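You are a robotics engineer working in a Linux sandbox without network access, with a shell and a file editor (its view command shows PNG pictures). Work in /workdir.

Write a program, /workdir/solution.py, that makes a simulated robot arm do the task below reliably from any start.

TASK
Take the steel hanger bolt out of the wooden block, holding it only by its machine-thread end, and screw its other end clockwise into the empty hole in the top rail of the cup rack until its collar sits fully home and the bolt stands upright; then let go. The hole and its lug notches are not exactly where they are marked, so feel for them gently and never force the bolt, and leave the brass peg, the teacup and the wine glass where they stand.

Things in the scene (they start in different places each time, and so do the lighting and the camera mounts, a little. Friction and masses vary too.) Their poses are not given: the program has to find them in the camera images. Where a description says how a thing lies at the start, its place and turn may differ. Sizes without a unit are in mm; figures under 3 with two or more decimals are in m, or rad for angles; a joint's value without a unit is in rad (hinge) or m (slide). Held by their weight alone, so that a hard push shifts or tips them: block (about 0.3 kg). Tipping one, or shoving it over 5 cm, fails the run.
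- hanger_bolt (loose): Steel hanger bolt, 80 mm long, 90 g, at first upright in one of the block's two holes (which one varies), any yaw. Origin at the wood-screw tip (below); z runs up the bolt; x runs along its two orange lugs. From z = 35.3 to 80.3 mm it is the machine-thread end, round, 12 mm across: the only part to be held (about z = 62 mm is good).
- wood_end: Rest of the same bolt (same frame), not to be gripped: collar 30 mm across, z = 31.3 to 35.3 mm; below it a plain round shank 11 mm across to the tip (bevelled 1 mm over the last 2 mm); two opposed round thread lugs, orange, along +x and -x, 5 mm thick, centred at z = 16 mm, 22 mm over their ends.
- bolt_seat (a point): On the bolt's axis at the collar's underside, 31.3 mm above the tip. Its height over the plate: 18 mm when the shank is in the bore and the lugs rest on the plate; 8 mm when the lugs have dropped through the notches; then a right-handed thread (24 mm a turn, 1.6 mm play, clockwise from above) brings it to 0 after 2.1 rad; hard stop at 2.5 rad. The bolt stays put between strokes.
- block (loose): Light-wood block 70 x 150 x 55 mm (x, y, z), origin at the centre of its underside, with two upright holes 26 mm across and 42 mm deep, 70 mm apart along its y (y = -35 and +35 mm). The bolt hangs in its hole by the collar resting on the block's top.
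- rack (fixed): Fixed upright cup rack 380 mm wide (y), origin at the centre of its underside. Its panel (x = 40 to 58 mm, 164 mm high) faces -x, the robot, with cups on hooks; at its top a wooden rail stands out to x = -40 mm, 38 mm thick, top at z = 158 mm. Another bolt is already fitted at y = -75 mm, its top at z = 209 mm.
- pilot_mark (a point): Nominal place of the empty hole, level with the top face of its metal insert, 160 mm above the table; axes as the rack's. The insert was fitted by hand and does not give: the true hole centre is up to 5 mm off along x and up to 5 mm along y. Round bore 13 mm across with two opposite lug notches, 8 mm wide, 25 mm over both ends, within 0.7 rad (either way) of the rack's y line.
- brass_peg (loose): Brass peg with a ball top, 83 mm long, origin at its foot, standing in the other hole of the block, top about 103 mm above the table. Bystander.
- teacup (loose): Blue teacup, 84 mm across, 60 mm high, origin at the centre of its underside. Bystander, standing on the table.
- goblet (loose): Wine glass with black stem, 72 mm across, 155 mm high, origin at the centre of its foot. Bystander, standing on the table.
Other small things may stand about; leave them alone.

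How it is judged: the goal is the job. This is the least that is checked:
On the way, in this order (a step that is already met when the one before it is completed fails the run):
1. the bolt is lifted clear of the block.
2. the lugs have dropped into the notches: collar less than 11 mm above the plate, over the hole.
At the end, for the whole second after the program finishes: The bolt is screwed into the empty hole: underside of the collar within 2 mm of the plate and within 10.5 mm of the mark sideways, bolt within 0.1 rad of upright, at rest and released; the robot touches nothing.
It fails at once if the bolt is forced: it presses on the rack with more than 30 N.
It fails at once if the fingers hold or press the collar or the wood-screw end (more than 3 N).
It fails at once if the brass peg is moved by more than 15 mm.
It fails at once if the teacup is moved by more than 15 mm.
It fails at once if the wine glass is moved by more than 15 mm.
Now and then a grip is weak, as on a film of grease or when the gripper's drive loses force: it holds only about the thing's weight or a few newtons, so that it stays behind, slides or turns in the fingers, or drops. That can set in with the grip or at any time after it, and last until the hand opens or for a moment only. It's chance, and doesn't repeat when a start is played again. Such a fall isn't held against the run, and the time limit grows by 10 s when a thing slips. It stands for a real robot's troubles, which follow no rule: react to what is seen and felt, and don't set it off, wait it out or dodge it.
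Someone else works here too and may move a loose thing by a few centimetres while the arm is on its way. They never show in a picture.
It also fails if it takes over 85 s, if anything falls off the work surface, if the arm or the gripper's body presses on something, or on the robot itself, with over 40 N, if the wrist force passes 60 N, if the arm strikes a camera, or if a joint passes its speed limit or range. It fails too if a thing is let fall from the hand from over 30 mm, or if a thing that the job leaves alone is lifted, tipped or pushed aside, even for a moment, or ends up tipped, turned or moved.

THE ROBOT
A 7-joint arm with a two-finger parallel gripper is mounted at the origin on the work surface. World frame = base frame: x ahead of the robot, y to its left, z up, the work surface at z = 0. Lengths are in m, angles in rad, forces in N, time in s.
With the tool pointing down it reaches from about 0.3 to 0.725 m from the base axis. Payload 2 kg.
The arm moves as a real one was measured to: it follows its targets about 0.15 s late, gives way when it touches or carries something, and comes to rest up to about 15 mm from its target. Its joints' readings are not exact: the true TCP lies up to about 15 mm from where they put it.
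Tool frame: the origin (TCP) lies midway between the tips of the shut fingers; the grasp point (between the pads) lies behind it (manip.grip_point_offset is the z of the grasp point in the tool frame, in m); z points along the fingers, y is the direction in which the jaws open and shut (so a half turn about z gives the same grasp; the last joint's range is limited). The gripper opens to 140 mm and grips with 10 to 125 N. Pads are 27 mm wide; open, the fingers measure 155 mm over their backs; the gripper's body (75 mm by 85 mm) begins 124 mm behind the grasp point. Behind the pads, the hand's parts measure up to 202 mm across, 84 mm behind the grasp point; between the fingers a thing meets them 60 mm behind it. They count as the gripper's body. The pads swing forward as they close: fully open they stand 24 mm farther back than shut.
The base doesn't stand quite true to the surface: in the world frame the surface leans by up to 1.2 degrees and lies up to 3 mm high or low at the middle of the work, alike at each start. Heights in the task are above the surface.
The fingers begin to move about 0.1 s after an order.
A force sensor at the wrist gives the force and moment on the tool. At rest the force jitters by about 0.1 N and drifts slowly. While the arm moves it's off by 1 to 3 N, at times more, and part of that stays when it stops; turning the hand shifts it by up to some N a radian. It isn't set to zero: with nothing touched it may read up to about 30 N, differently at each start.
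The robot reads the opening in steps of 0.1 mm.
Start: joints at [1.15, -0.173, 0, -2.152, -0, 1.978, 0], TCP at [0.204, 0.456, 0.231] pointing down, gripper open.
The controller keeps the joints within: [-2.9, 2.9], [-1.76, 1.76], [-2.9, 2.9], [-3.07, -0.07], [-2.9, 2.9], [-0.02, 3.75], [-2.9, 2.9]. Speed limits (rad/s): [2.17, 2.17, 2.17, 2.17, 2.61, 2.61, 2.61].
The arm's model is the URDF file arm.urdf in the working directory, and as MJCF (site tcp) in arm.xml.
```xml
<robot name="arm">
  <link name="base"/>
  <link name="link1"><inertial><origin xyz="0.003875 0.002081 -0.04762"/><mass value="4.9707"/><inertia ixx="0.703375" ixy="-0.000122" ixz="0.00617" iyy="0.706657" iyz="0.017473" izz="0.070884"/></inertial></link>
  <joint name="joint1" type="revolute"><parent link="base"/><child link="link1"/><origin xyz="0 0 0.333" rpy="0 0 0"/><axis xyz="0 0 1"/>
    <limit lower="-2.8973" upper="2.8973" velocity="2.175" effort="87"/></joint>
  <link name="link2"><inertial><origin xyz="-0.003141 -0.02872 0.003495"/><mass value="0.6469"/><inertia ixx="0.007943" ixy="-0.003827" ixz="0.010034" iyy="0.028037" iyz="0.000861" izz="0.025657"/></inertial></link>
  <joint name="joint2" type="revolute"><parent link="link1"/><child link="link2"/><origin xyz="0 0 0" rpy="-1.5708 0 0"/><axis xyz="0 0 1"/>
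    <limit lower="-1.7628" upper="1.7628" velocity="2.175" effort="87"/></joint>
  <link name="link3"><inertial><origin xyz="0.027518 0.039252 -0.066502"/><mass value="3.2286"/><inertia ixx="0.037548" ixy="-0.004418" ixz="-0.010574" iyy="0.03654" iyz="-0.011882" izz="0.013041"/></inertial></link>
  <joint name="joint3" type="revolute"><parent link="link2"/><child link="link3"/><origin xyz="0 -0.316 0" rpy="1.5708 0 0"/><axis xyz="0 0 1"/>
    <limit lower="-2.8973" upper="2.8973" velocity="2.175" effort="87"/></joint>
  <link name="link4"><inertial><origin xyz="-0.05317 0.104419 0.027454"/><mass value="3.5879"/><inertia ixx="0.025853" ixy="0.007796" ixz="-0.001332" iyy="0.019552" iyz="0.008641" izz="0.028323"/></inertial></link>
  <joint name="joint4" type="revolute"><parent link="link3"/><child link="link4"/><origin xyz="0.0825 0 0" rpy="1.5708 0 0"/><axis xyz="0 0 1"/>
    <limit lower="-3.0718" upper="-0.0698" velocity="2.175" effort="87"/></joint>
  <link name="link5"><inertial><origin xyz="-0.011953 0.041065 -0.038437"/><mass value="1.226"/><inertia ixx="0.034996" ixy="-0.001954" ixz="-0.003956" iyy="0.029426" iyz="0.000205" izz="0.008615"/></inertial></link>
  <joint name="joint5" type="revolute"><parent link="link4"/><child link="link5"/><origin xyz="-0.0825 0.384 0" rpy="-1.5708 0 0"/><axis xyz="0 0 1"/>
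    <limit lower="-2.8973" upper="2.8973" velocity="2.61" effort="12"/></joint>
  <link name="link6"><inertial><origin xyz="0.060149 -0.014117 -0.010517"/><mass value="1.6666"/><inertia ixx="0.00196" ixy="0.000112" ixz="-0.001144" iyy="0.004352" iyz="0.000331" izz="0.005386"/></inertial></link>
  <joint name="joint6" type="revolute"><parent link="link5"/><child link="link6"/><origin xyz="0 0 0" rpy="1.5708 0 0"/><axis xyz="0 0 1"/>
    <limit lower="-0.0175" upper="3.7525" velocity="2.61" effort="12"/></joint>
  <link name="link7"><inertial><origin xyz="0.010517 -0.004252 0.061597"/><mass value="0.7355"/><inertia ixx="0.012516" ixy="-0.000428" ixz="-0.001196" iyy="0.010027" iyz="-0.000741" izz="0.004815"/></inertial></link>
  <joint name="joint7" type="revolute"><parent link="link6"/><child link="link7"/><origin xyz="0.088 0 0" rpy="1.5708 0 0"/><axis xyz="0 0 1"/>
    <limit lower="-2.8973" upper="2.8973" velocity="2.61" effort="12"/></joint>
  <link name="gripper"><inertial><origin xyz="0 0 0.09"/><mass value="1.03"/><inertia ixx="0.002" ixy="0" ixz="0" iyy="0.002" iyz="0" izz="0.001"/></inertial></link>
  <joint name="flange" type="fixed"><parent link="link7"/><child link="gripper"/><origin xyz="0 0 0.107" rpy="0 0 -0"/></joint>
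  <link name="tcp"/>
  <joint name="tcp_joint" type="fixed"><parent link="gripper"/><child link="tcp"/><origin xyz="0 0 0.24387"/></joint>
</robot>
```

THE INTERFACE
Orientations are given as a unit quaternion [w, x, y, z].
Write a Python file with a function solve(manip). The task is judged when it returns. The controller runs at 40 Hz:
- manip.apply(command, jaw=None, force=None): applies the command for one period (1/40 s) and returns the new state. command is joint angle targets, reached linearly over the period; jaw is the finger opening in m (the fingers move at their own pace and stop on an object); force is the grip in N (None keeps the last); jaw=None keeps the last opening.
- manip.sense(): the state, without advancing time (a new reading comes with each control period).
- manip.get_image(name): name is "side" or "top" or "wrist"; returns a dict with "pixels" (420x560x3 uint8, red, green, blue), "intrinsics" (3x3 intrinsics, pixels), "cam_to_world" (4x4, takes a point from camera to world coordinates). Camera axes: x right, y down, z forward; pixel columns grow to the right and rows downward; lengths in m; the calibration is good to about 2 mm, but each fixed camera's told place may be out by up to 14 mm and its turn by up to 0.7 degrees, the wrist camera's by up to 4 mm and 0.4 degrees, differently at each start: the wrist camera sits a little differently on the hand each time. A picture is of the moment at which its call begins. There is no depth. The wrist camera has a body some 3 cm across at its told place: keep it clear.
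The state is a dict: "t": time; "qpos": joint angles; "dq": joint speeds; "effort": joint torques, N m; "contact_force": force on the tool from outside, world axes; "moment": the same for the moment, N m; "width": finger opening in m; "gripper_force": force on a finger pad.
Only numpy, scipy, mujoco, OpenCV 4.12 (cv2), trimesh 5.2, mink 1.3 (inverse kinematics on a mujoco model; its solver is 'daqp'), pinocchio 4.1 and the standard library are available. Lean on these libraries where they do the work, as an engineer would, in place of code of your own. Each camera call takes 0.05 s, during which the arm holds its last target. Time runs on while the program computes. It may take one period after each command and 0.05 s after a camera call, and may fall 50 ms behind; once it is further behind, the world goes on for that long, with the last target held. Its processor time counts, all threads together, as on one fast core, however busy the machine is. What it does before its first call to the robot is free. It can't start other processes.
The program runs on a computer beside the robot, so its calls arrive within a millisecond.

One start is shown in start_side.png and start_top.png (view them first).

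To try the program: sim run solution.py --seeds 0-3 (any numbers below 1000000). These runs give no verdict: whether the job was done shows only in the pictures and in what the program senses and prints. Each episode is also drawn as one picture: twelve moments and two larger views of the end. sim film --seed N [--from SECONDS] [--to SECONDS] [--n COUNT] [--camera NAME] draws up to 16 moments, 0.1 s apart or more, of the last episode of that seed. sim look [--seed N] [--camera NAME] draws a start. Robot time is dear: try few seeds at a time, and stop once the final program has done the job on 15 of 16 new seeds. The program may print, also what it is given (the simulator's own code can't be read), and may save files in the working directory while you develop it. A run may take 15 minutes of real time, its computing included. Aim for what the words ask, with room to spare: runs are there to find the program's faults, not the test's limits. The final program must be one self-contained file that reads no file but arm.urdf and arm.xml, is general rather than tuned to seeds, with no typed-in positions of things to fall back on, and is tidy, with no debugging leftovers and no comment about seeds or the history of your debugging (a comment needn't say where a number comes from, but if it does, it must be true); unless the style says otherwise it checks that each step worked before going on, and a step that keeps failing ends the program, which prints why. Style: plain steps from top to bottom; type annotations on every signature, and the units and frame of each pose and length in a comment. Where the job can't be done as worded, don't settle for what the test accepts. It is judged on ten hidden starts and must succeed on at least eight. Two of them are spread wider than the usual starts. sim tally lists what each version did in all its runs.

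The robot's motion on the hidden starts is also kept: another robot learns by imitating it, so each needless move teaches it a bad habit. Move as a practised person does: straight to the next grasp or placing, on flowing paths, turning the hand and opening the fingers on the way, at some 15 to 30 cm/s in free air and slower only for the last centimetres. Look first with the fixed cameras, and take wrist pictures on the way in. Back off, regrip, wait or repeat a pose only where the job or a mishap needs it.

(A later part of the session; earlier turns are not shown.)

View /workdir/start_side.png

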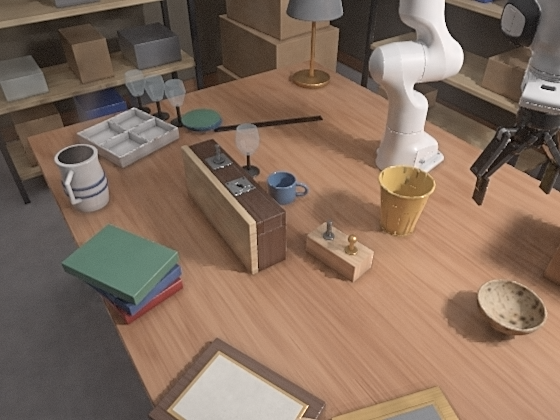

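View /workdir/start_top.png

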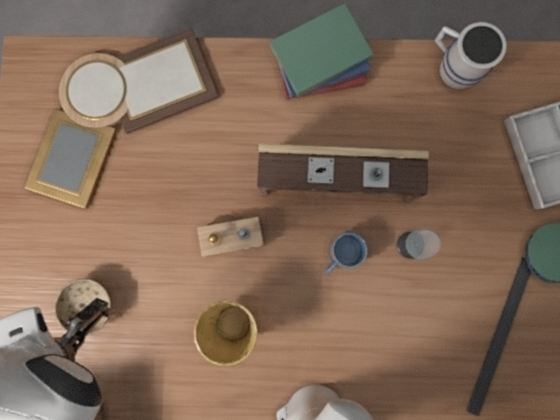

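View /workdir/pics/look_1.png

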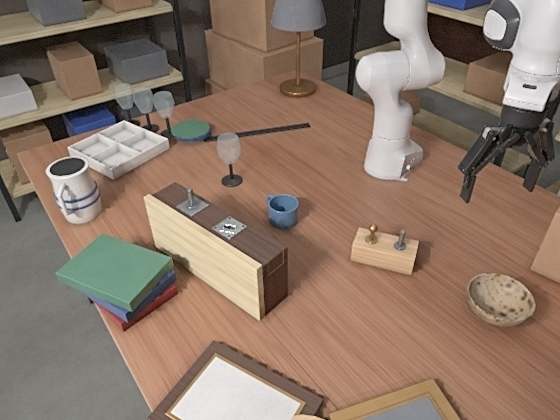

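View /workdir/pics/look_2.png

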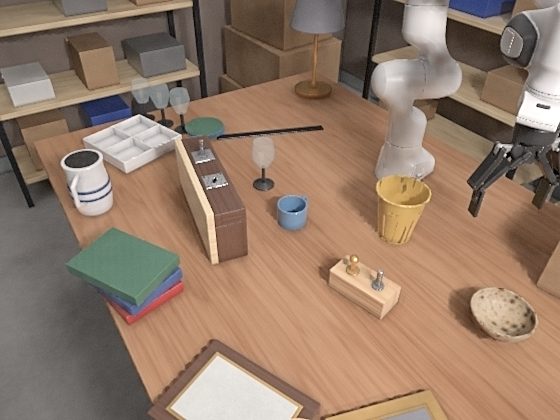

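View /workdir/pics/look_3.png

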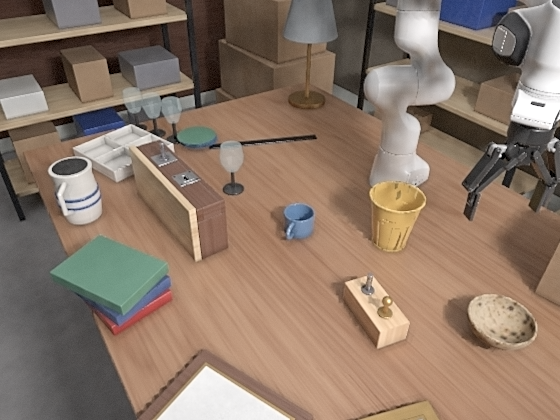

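```bash
cd /workdir; mkdir -p data; cat > cap.py <<'E'
import pickle, numpy as np, os, time
def solve(manip):
    d={n:manip.get_image(n) for n in ("top","side","wrist")}
    d['s']=manip.sense()
    k=len([f for f in os.listdir('data') if f.startswith('st')])
    import hashlib
    h=hashlib.md5(d['top']['pixels'].tobytes()).hexdigest()[:5]
    pickle.dump(d,open(f'data/st_{h}.pkl','wb'))
    np.set_printoptions(precision=4,suppress=True)
    print(h, manip.grip_point_offset, [a for a in dir(manip) if a[0]!='_'])
    if k==0:
      print(d['s'])
      for n in ("top","side","wrist"): print(n,d[n]['intrinsics'],d[n]['cam_to_world'])
E
time sim run cap.py --seeds 0-3
```

```text
seed 0: ran (1.45 s)
  peaks (forces smoothed over 0.04 s; joint_speed as a share of its limit): {'wrist_N': 0.04, 'joint_speed': 0.0}
  printed:
    373df -0.0188 ['Unreachable', 'apply', 'get_image', 'grip_point_offset', 'sense']
seed 1: ran (1.45 s)
  peaks (forces smoothed over 0.04 s; joint_speed as a share of its limit): {'wrist_N': 0.04, 'joint_speed': 0.0}
  printed:
    9068c -0.0188 ['Unreachable', 'apply', 'get_image', 'grip_point_offset', 'sense']
seed 2: ran (1.45 s)
  peaks (forces smoothed over 0.04 s; joint_speed as a share of its limit): {'wrist_N': 0.04, 'joint_speed': 0.0}
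  printed:
    6d11e -0.0188 ['Unreachable', 'apply', 'get_image', 'grip_point_offset', 'sense']
seed 3: ran (1.45 s)
  peaks (forces smoothed over 0.04 s; joint_speed as a share of its limit): {'wrist_N': 0.04, 'joint_speed': 0.0}
  printed:
    44ac7 -0.0188 ['Unreachable', 'apply', 'get_image', 'grip_point_offset', 'sense']
    {'t': 0.15, 'qpos': array([ 1.15  , -0.1711,  0.    , -2.1517, -0.    ,  1.9785, -0.    ]), 'dq': array([-0.0016, -0.0005,  0.0013,  0.0022,  0.0024,  0.0023,  0.0012]), 'effort': array([ -0.3658, -25.921 ,  -0.6152,  24.2775,   0.6485,   2.6322,
            -0.0911]), 'contact_force': array([3.9993, 0.0491, 0.5102]), 'moment': array([-0.0018, -0.0466, -0.0315]), 'gripper_force': 0.0, 'width': 0.14003900000000002}
    top [[499.2686   0.     279.29  ]
     [  0.     499.2686 199.3726]
     [  0.       0.       1.    ]] [[ 0.0237 -0.9986  0.0474  0.4261]
     [-0.9997 -0.0237 -0.0001  0.0936]
     [ 0.0013 -0.0473 -0.9989  1.2854]
     [ 0.      0.      0.      1.    ]]
    side [[460.9406   0.     276.2117]
     [  0.     460.9406 208.8652]
     [  0.       0.       1.    ]] [[-0.8333  0.3119 -0.4565  1.0109]
     [ 0.5528  0.4858 -0.6771  0.8502]
     [ 0.0106 -0.8166 -0.5772  0.7973]
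     [ 0.      0.      0.      1.    ]]
    wrist [[322.2981   0.     282.2122]
     [  0.     322.2981 217.5494]
     [  0.       0.       1.    ]] [[-0.913   0.396   0.0984  0.1842]
     [ 0.408   0.8854  0.2226  0.3755]
     [ 0.001   0.2433 -0.9699  0.4543]
     [ 0.      0.      0.      1.    ]]
4 run

real	0m9.517s
user	0m0.043s
sys	0m0.016s
```

```bash
cd /workdir; sim run cap.py --seeds 4-19 | grep -E "seed|Unreach" | paste - - | cut -c1-60; ls data; cat > mont.py <<'E'
import pickle,glob,cv2,numpy as np,os
fs=sorted(glob.glob('data/st_*.pkl'))
ims=[]
for f in fs:
    d=pickle.load(open(f,'rb')); im=d['top']['pixels'][:,:,::-1].copy(); cv2.putText(im,f[8:13],(5,20),0,0.7,(0,255,255),2); ims.append(im)
for k in range(0,len(ims),12):
    b=ims[k:k+12]; b+= [np.zeros_like(ims[0])]*(12-len(b))
    cv2.imwrite(f'pics/m{k//12}.png',np.vstack([np.hstack(b[i:i+3]) for i in range(0,12,3)]))
cv2.imwrite('pics/w.png',cv2.resize(d['wrist']['pixels'][:,:,::-1],None,fx=2,fy=2))
E
python mont.py
```

View /workdir/pics/m0.png

View /workdir/pics/m1.png

View /workdir/pics/w.png

```text
seed 4: ran (1.45 s)	    13d76 -0.0188 ['Unreachable', 'appl
seed 5: ran (1.45 s)	    606f1 -0.0188 ['Unreachable', 'appl
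seed 6: ran (1.45 s)	    b74d2 -0.0188 ['Unreachable', 'appl
seed 7: ran (1.45 s)	    0793b -0.0188 ['Unreachable', 'appl
seed 8: ran (1.45 s)	    b99db -0.0188 ['Unreachable', 'appl
seed 9: ran (1.45 s)	    58212 -0.0188 ['Unreachable', 'appl
seed 10: ran (1.45 s)	    860e3 -0.0188 ['Unreachable', 'app
seed 11: ran (1.45 s)	    1236d -0.0188 ['Unreachable', 'app
seed 12: ran (1.45 s)	    63531 -0.0188 ['Unreachable', 'app
seed 13: ran (1.45 s)	    521f5 -0.0188 ['Unreachable', 'app
seed 14: ran (1.45 s)	    acf0d -0.0188 ['Unreachable', 'app
seed 15: ran (1.45 s)	    582aa -0.0188 ['Unreachable', 'app
seed 16: ran (1.45 s)	    1d379 -0.0188 ['Unreachable', 'app
seed 17: ran (1.45 s)	    1b4df -0.0188 ['Unreachable', 'app
seed 18: ran (1.45 s)	    8287b -0.0188 ['Unreachable', 'app
seed 19: ran (1.45 s)	    62998 -0.0188 ['Unreachable', 'app
st_0793b.pkl
st_1236d.pkl
st_13d76.pkl
st_1b4df.pkl
st_1d379.pkl
st_373df.pkl
st_44ac7.pkl
st_521f5.pkl
st_58212.pkl
st_582aa.pkl
st_606f1.pkl
st_62998.pkl
st_63531.pkl
st_6d11e.pkl
st_8287b.pkl
st_860e3.pkl
st_9068c.pkl
st_acf0d.pkl
st_b74d2.pkl
st_b99db.pkl
```

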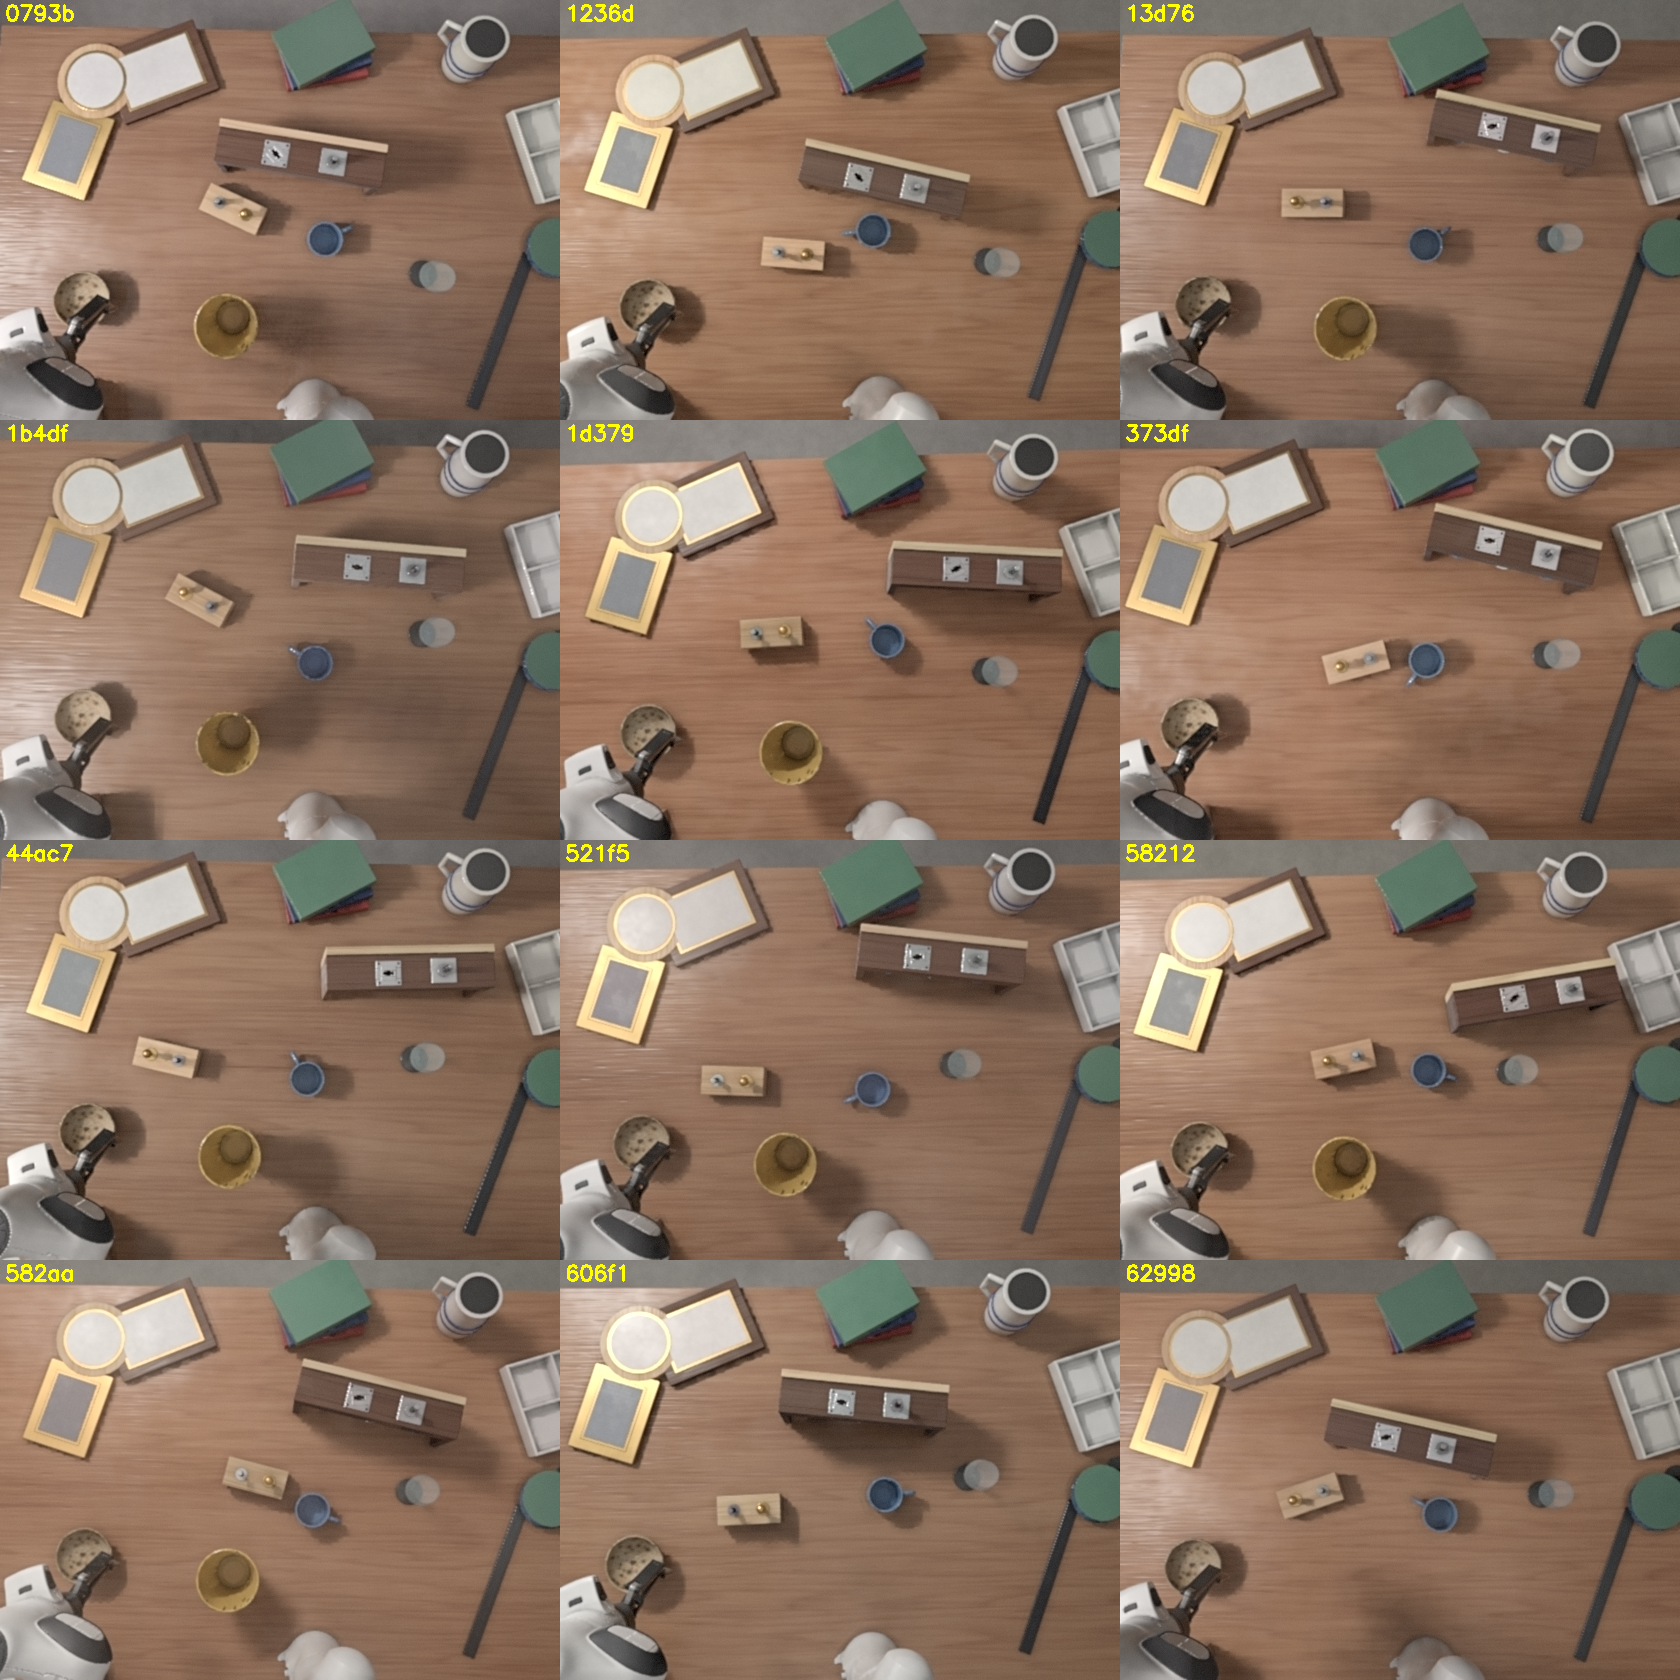

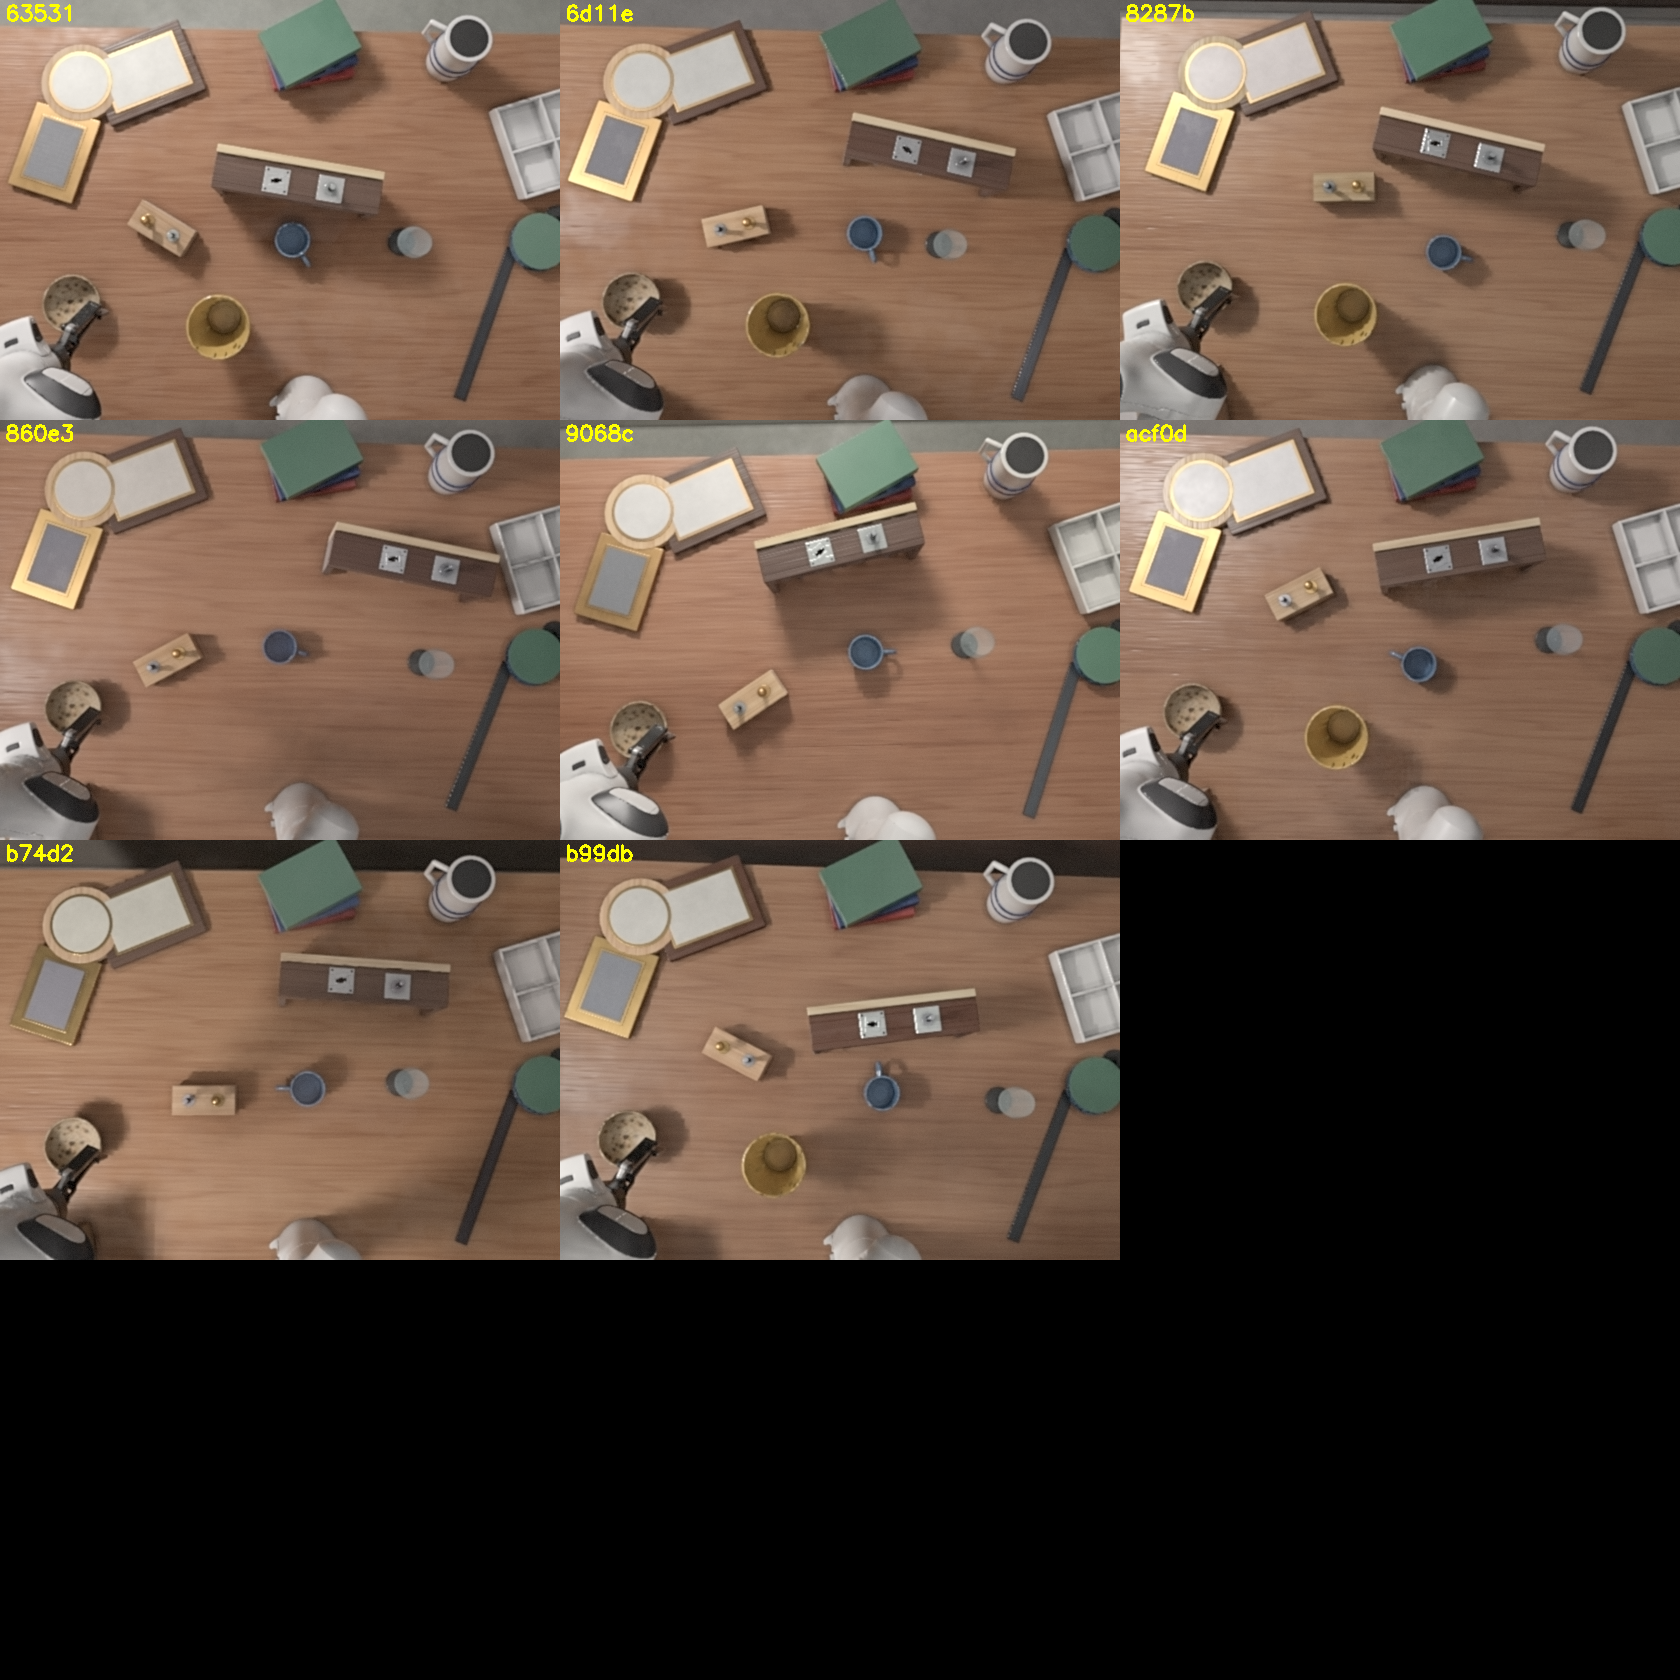

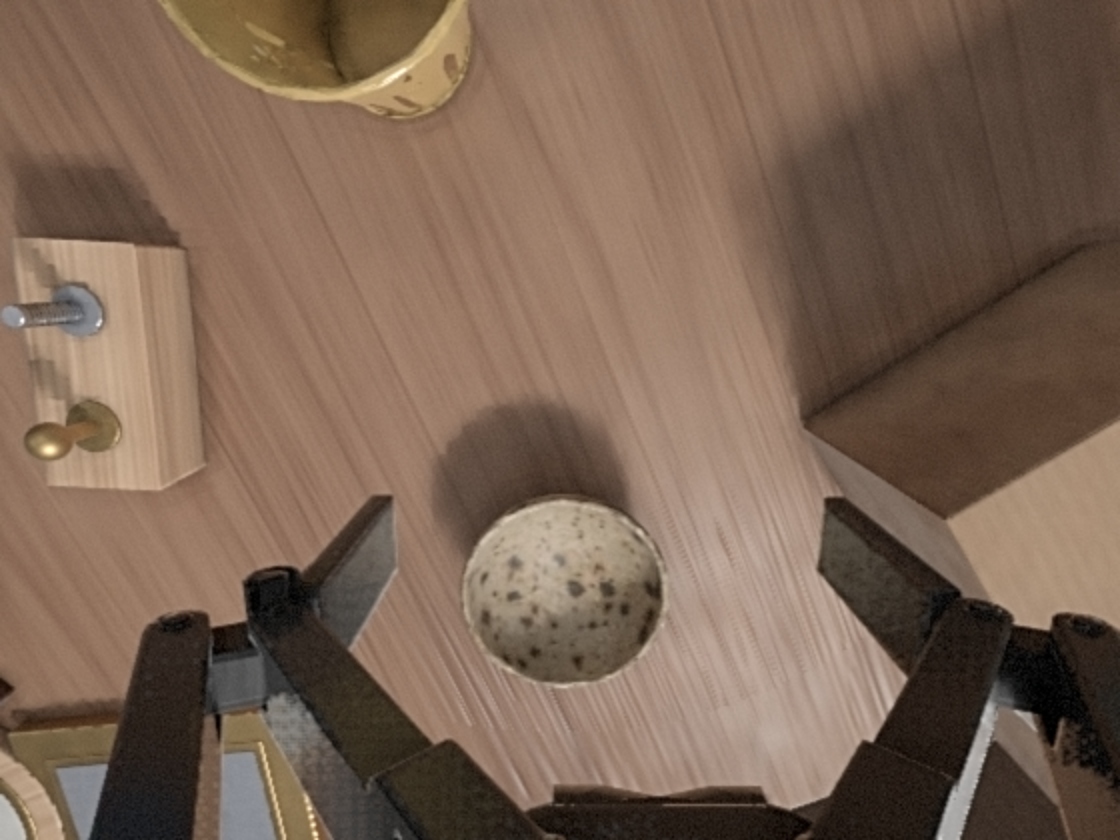

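```bash
cd /workdir; cat > z.py <<'E'
import pickle,cv2,numpy as np,glob
import mujoco
np.set_printoptions(precision=4,suppress=True)
m=mujoco.MjModel.from_xml_path('arm.xml'); d_=mujoco.MjData(m)
for f in sorted(glob.glob('data/st_*.pkl'))[:6]:
    d=pickle.load(open(f,'rb'))
    d_.qpos[:]=d['s']['qpos']; mujoco.mj_kinematics(m,d_)
    T=np.eye(4);T[:3,:3]=d_.site_xmat[0].reshape(3,3);T[:3,3]=d_.site_xpos[0]
    print((np.linalg.inv(T)@d['wrist']['cam_to_world'])[:3], d['wrist']['intrinsics'].ravel()[[0,2,5]], d['s']['qpos'],d['s']['contact_force'])
print(T)
rows=[]
for n,(a,b) in (('0793b',(190,110)),('b74d2',(160,100)),('582aa',(210,90)),('9068c',(140,70))):
    d=pickle.load(open(f'data/st_{n}.pkl','rb'))
    rows.append(cv2.resize(d['top']['pixels'][b:b+200+(40 if 0 else 0),a:a+260,::-1],None,fx=3.5,fy=3.5,interpolation=cv2.INTER_CUBIC))
cv2.imwrite('pics/z.png',np.vstack([np.hstack(rows[:2]),np.hstack(rows[2:])]))
E
python z.py
```

View /workdir/pics/z.png

```text
[[-0.0006  0.9694  0.2453 -0.0823]
 [-1.     -0.0003 -0.0011  0.0148]
 [-0.001  -0.2453  0.9694 -0.2241]] [322.2981 282.2122 217.5494] [ 1.15   -0.1711  0.     -2.1517 -0.      1.9785  0.    ] [ 2.3367 -8.0312  0.6895]
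[[-0.0005  0.9694  0.2454 -0.0823]
 [-1.     -0.0002 -0.0011  0.0148]
 [-0.001  -0.2454  0.9694 -0.2241]] [322.2981 282.2122 217.5494] [ 1.15   -0.1711  0.     -2.1517 -0.      1.9785 -0.    ] [-6.7231  4.3571 -5.2831]
[[-0.0005  0.9694  0.2453 -0.0823]
 [-1.     -0.0002 -0.0011  0.0148]
 [-0.0011 -0.2453  0.9694 -0.224 ]] [322.2981 282.2122 217.5494] [ 1.15   -0.1711  0.0001 -2.1516 -0.      1.9785 -0.    ] [-10.1071  -1.031   -2.8949]
[[-0.0005  0.9694  0.2453 -0.0823]
 [-1.     -0.0003 -0.0011  0.0148]
 [-0.001  -0.2453  0.9694 -0.224 ]] [322.2981 282.2122 217.5494] [ 1.15   -0.1711  0.     -2.1517 -0.      1.9785  0.    ] [11.1461  1.2771 -3.7818]
[[-0.0005  0.9694  0.2453 -0.0823]
 [-1.     -0.0003 -0.0011  0.0148]
 [-0.001  -0.2453  0.9694 -0.224 ]] [322.2981 282.2122 217.5494] [ 1.15   -0.1711  0.     -2.1517 -0.      1.9785  0.    ] [ 5.0425 -1.1367  5.334 ]
[[-0.0005  0.9694  0.2453 -0.0823]
 [-1.     -0.0002 -0.0011  0.0148]
 [-0.001  -0.2453  0.9694 -0.224 ]] [322.2981 282.2122 217.5494] [ 1.15   -0.1711  0.     -2.1517 -0.      1.9785  0.    ] [  4.5115   8.5608 -14.2753]
[[ 0.4084  0.9128 -0.0008  0.2042]
 [ 0.9128 -0.4084 -0.0019  0.4562]
 [-0.0021  0.     -1.      0.2301]
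 [ 0.      0.      0.      1.    ]]
```

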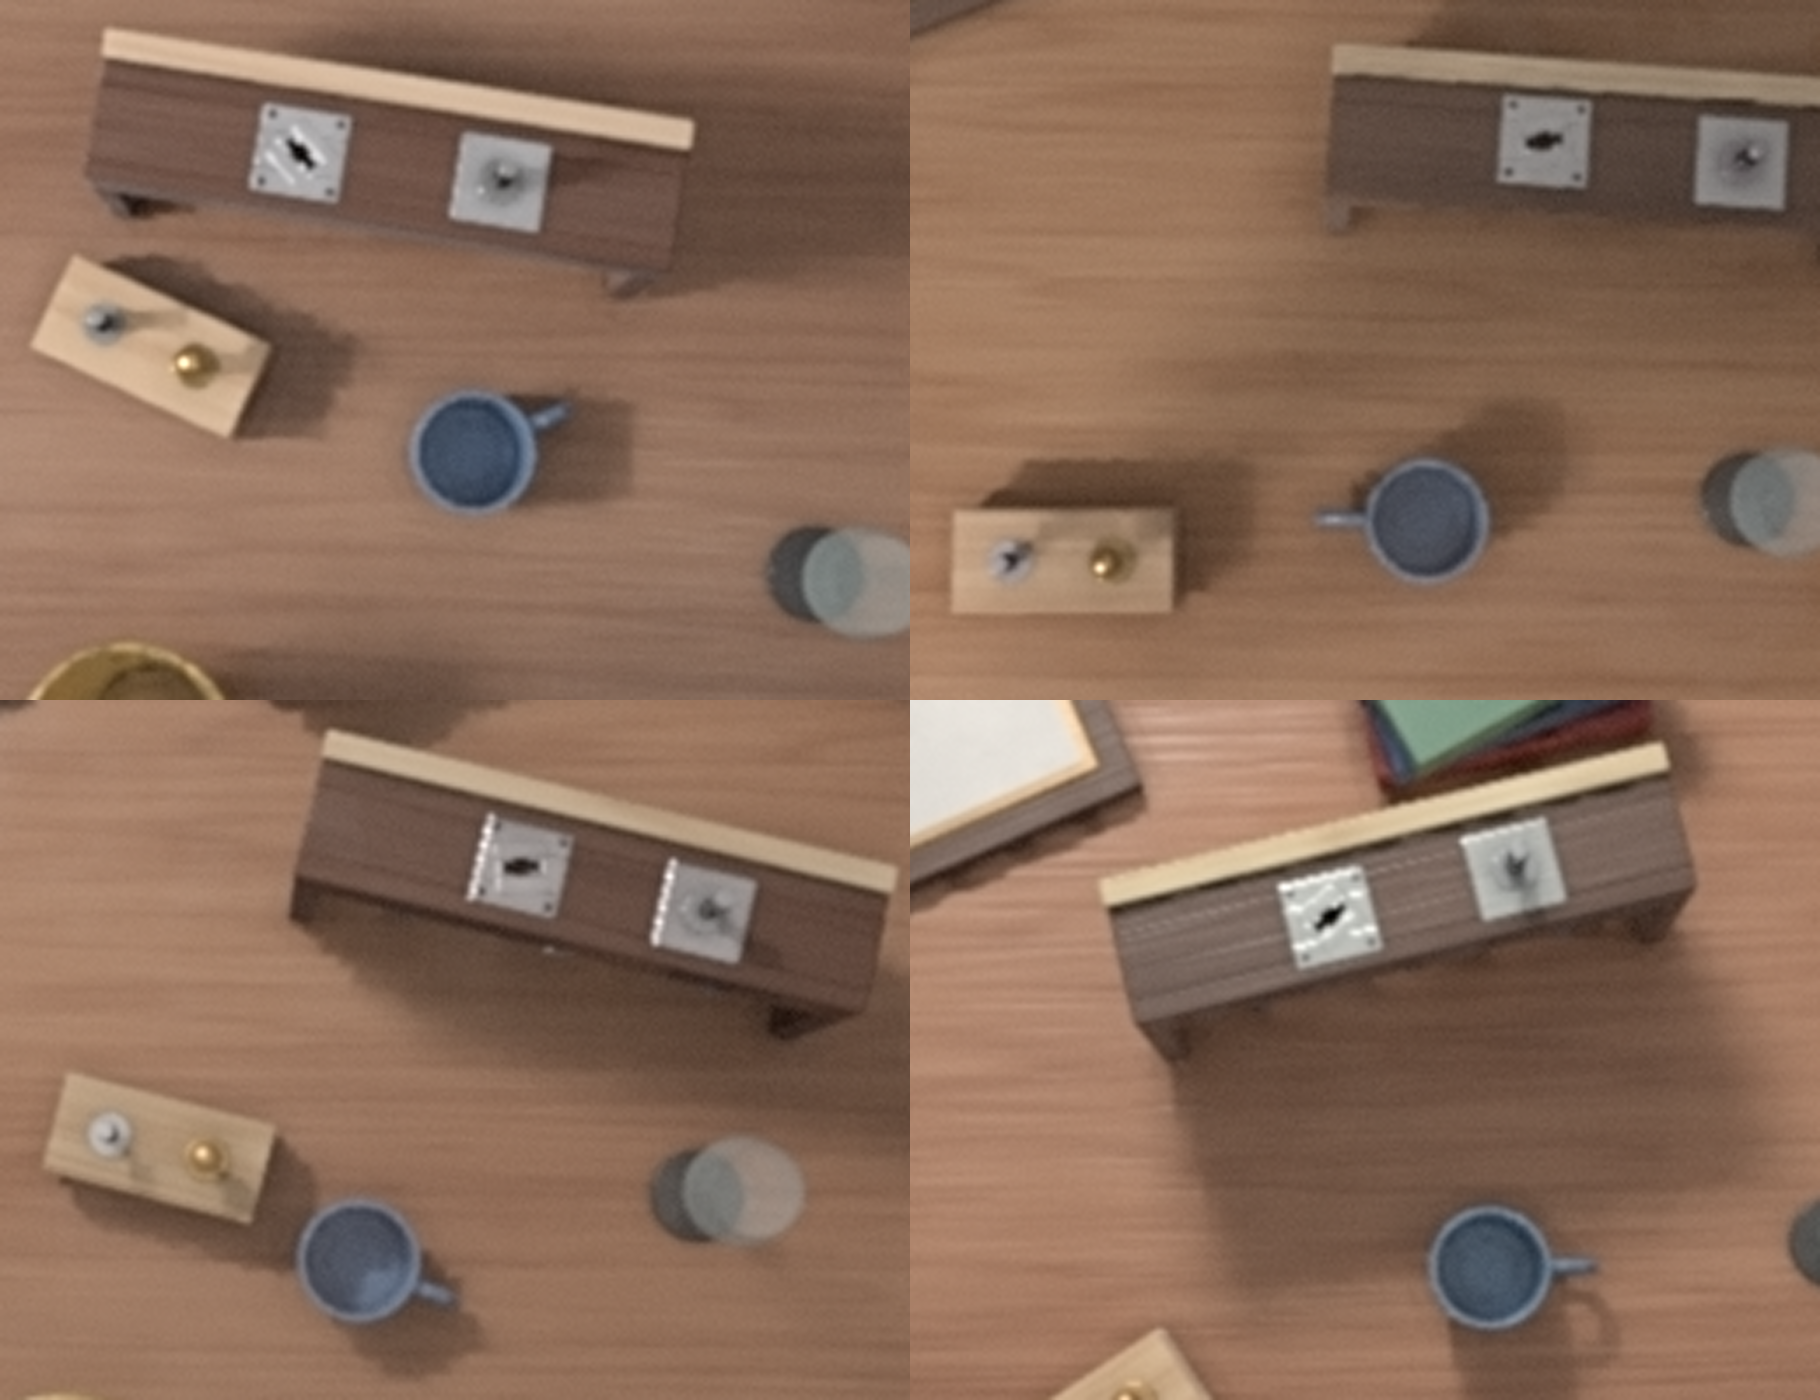

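```bash
cd /workdir; cat > coarse.py <<'E'
import numpy as np, cv2
def rot_z(a):
    c,s=np.cos(a),np.sin(a); return np.array([[c,-s,0],[s,c,0],[0,0,1.]])
def project(im,P):
    T=im['cam_to_world']; c=(P-T[:3,3])@T[:3,:3]; u=c@im['intrinsics'].T
    return u[...,:2]/u[...,2:]
def plan_view(im,centre,half,step):
    n=int(round(half/step)); T=np.linalg.inv(im['cam_to_world'])
    A=np.array([[step,0,centre[0]-n*step],[0,step,centre[1]-n*step],[0,0,centre[2]],[0,0,1]])
    H=im['intrinsics']@T[:3]@A
    return cv2.warpPerspective(im['pixels'],H,(2*n+1,2*n+1),flags=cv2.INTER_LINEAR|cv2.WARP_INVERSE_MAP,borderMode=cv2.BORDER_REPLICATE)
def feat(rgb):
    lab=cv2.cvtColor(rgb,cv2.COLOR_RGB2LAB).astype(np.float32); return lab*np.float32([1,2.5,2.5])
TABLE=(150,112,88); LIGHT=(200,170,130); STEEL=(135,140,150); BRASS=(140,110,55); RAIL=(100,75,68); PLATE=(170,170,170)
BLOCK=[('box',0,0,.035,.075,LIGHT),('disc',0,.035,.015,.015,STEEL),('disc',0,-.035,.015,.015,BRASS)]
RACK=[('box',0,-.05,.04,.19,RAIL),('box',.049,-.05,.009,.19,LIGHT),('box',0,0,.03,.03,PLATE),('box',0,-.125,.03,.03,PLATE),('disc',0,0,.008,.008,(20,20,20))]
def paint(parts,half,step,yaw):
    n=int(round(half/step)); g=np.arange(-n,n+1)*step; X,Y=np.meshgrid(g,g); c,s=np.cos(yaw),np.sin(yaw)
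    x,y=c*X+s*Y,-s*X+c*Y; t=np.full(X.shape+(3,),TABLE,np.uint8)
    for k,px,py,a,b,col in parts:
        t[(abs(x-px)<a)&(abs(y-py)<b) if k=='box' else np.hypot(x-px,y-py)<a]=col
    return cv2.GaussianBlur(feat(t),(0,0),.8)
def match(im,parts,size,centre,half,step,yaws):
    im=dict(im,pixels=cv2.GaussianBlur(im['pixels'],(0,0),.8))
    f=feat(plan_view(im,centre,half+size,step)); best=(-1,)
    for y in yaws:
        r=cv2.matchTemplate(f,paint(parts,size,step,y),cv2.TM_CCOEFF_NORMED)
        _,v,_,l=cv2.minMaxLoc(r)
        if v>best[0]: best=(v,np.array(centre)+np.r_[(np.array(l)-(r.shape[0]-1)/2)*step,0],y,r)
    r=best[3].copy(); _,v,_,l=cv2.minMaxLoc(r); cv2.circle(r,l,12,0,-1)
    return best[:3]+(r.max(),)
if __name__=='__main__':
    import pickle,glob,time
    cv2.setNumThreads(1); np.set_printoptions(precision=3,suppress=True)
    for f in sorted(glob.glob('data/st_*.pkl')):
        im=pickle.load(open(f,'rb'))['top']; t=time.time()
        b=match(im,BLOCK,.085,(.45,.05,.055),.45,.005,np.arange(0,6.28,.2));t1=time.time()
        r=match(im,RACK,.15,(.5,0,.16),.4,.006,np.arange(-.9,.91,.1))
        print(f[8:13],'%.2f %s %.2f (%.2f)'%b,'| %.2f %s %.2f (%.2f)'%r,'%.2f %.2f'%(t1-t,time.time()-t1))
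E
python coarse.py
cat > z2.py <<'E'
import pickle,cv2,numpy as np,glob
rows=[]
for f in sorted(glob.glob('data/st_*.pkl'))[:12]:
    p=pickle.load(open(f,'rb'))['wrist']['pixels'][:,:,::-1]
    rows.append(cv2.resize(np.hstack([p[230:320,150:220],p[230:320,395:465]]),None,fx=4,fy=4,interpolation=cv2.INTER_CUBIC))
cv2.imwrite('pics/z.png',np.vstack([np.hstack(rows[i:i+3]) for i in range(0,12,3)]))
E
python z2.py
```

View /workdir/pics/z.png

```text
0793b 0.68 [0.475 0.21  0.055] 5.80 (0.43) | 0.63 [0.596 0.108 0.16 ] -0.10 (0.39) 0.43 0.11
1236d 0.69 [0.36  0.21  0.055] 6.20 (0.45) | 0.62 [0.536 0.048 0.16 ] -0.20 (0.40) 0.31 0.13
13d76 0.66 [0.495 0.315 0.055] 3.20 (0.38) | 0.59 [ 0.656 -0.114  0.16 ] -0.20 (0.46) 0.30 0.11
1b4df 0.64 [0.52  0.305 0.055] 2.60 (0.39) | 0.69 [ 0.596 -0.06   0.16 ] -0.10 (0.39) 0.31 0.14
1d379 0.52 [0.48  0.255 0.055] 0.00 (0.46) | 0.61 [ 0.608 -0.18   0.16 ] -0.10 (0.43) 0.34 0.12
373df 0.74 [0.41  0.18  0.055] 3.40 (0.47) | 0.63 [ 0.674 -0.132  0.16 ] -0.30 (0.44) 0.35 0.13
44ac7 0.78 [0.435 0.38  0.055] 3.00 (0.45) | 0.65 [ 0.638 -0.15   0.16 ] 0.10 (0.42) 0.28 0.11
521f5 0.69 [0.415 0.36  0.055] 6.20 (0.45) | 0.48 [ 0.692 -0.09   0.16 ] -0.10 (0.38) 0.28 0.11
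58212 0.56 [0.48  0.225 0.055] 3.40 (0.42) | 0.69 [ 0.596 -0.18   0.16 ] 0.10 (0.53) 0.27 0.11
582aa 0.61 [0.45  0.16  0.055] 6.00 (0.40) | 0.57 [ 0.626 -0.072  0.16 ] -0.20 (0.44) 0.27 0.10
606f1 0.65 [0.38  0.295 0.055] 0.00 (0.43) | 0.51 [0.614 0.072 0.16 ] -0.10 (0.37) 0.27 0.11
62998 0.55 [0.43  0.305 0.055] 3.40 (0.40) | 0.76 [0.566 0.114 0.16 ] -0.20 (0.44) 0.30 0.11
63531 0.63 [0.435 0.365 0.055] 2.60 (0.43) | 0.53 [0.542 0.096 0.16 ] -0.20 (0.38) 0.28 0.11
6d11e 0.65 [0.445 0.335 0.055] 0.20 (0.47) | 0.81 [ 0.62  -0.078  0.16 ] -0.20 (0.58) 0.28 0.12
8287b 0.49 [0.515 0.24  0.055] 0.00 (0.45) | 0.64 [0.602 0.024 0.16 ] -0.20 (0.48) 0.31 0.11
860e3 0.59 [0.375 0.35  0.055] 0.60 (0.39) | 0.81 [ 0.62 -0.18  0.16] -0.20 (0.48) 0.31 0.14
9068c 0.74 [0.31  0.315 0.055] 0.60 (0.47) | 0.50 [0.644 0.138 0.16 ] 0.20 (0.27) 0.32 0.12
acf0d 0.61 [0.535 0.335 0.055] 0.60 (0.40) | 0.61 [0.614 0.    0.16 ] 0.20 (0.43) 0.30 0.12
b74d2 0.55 [0.355 0.25  0.055] 0.00 (0.42) | 0.69 [ 0.632 -0.066  0.16 ] -0.10 (0.50) 0.32 0.13
b99db 0.71 [0.46  0.31  0.055] 2.60 (0.42) | 0.73 [ 0.53  -0.006  0.16 ] 0.10 (0.45) 0.34 0.12
```

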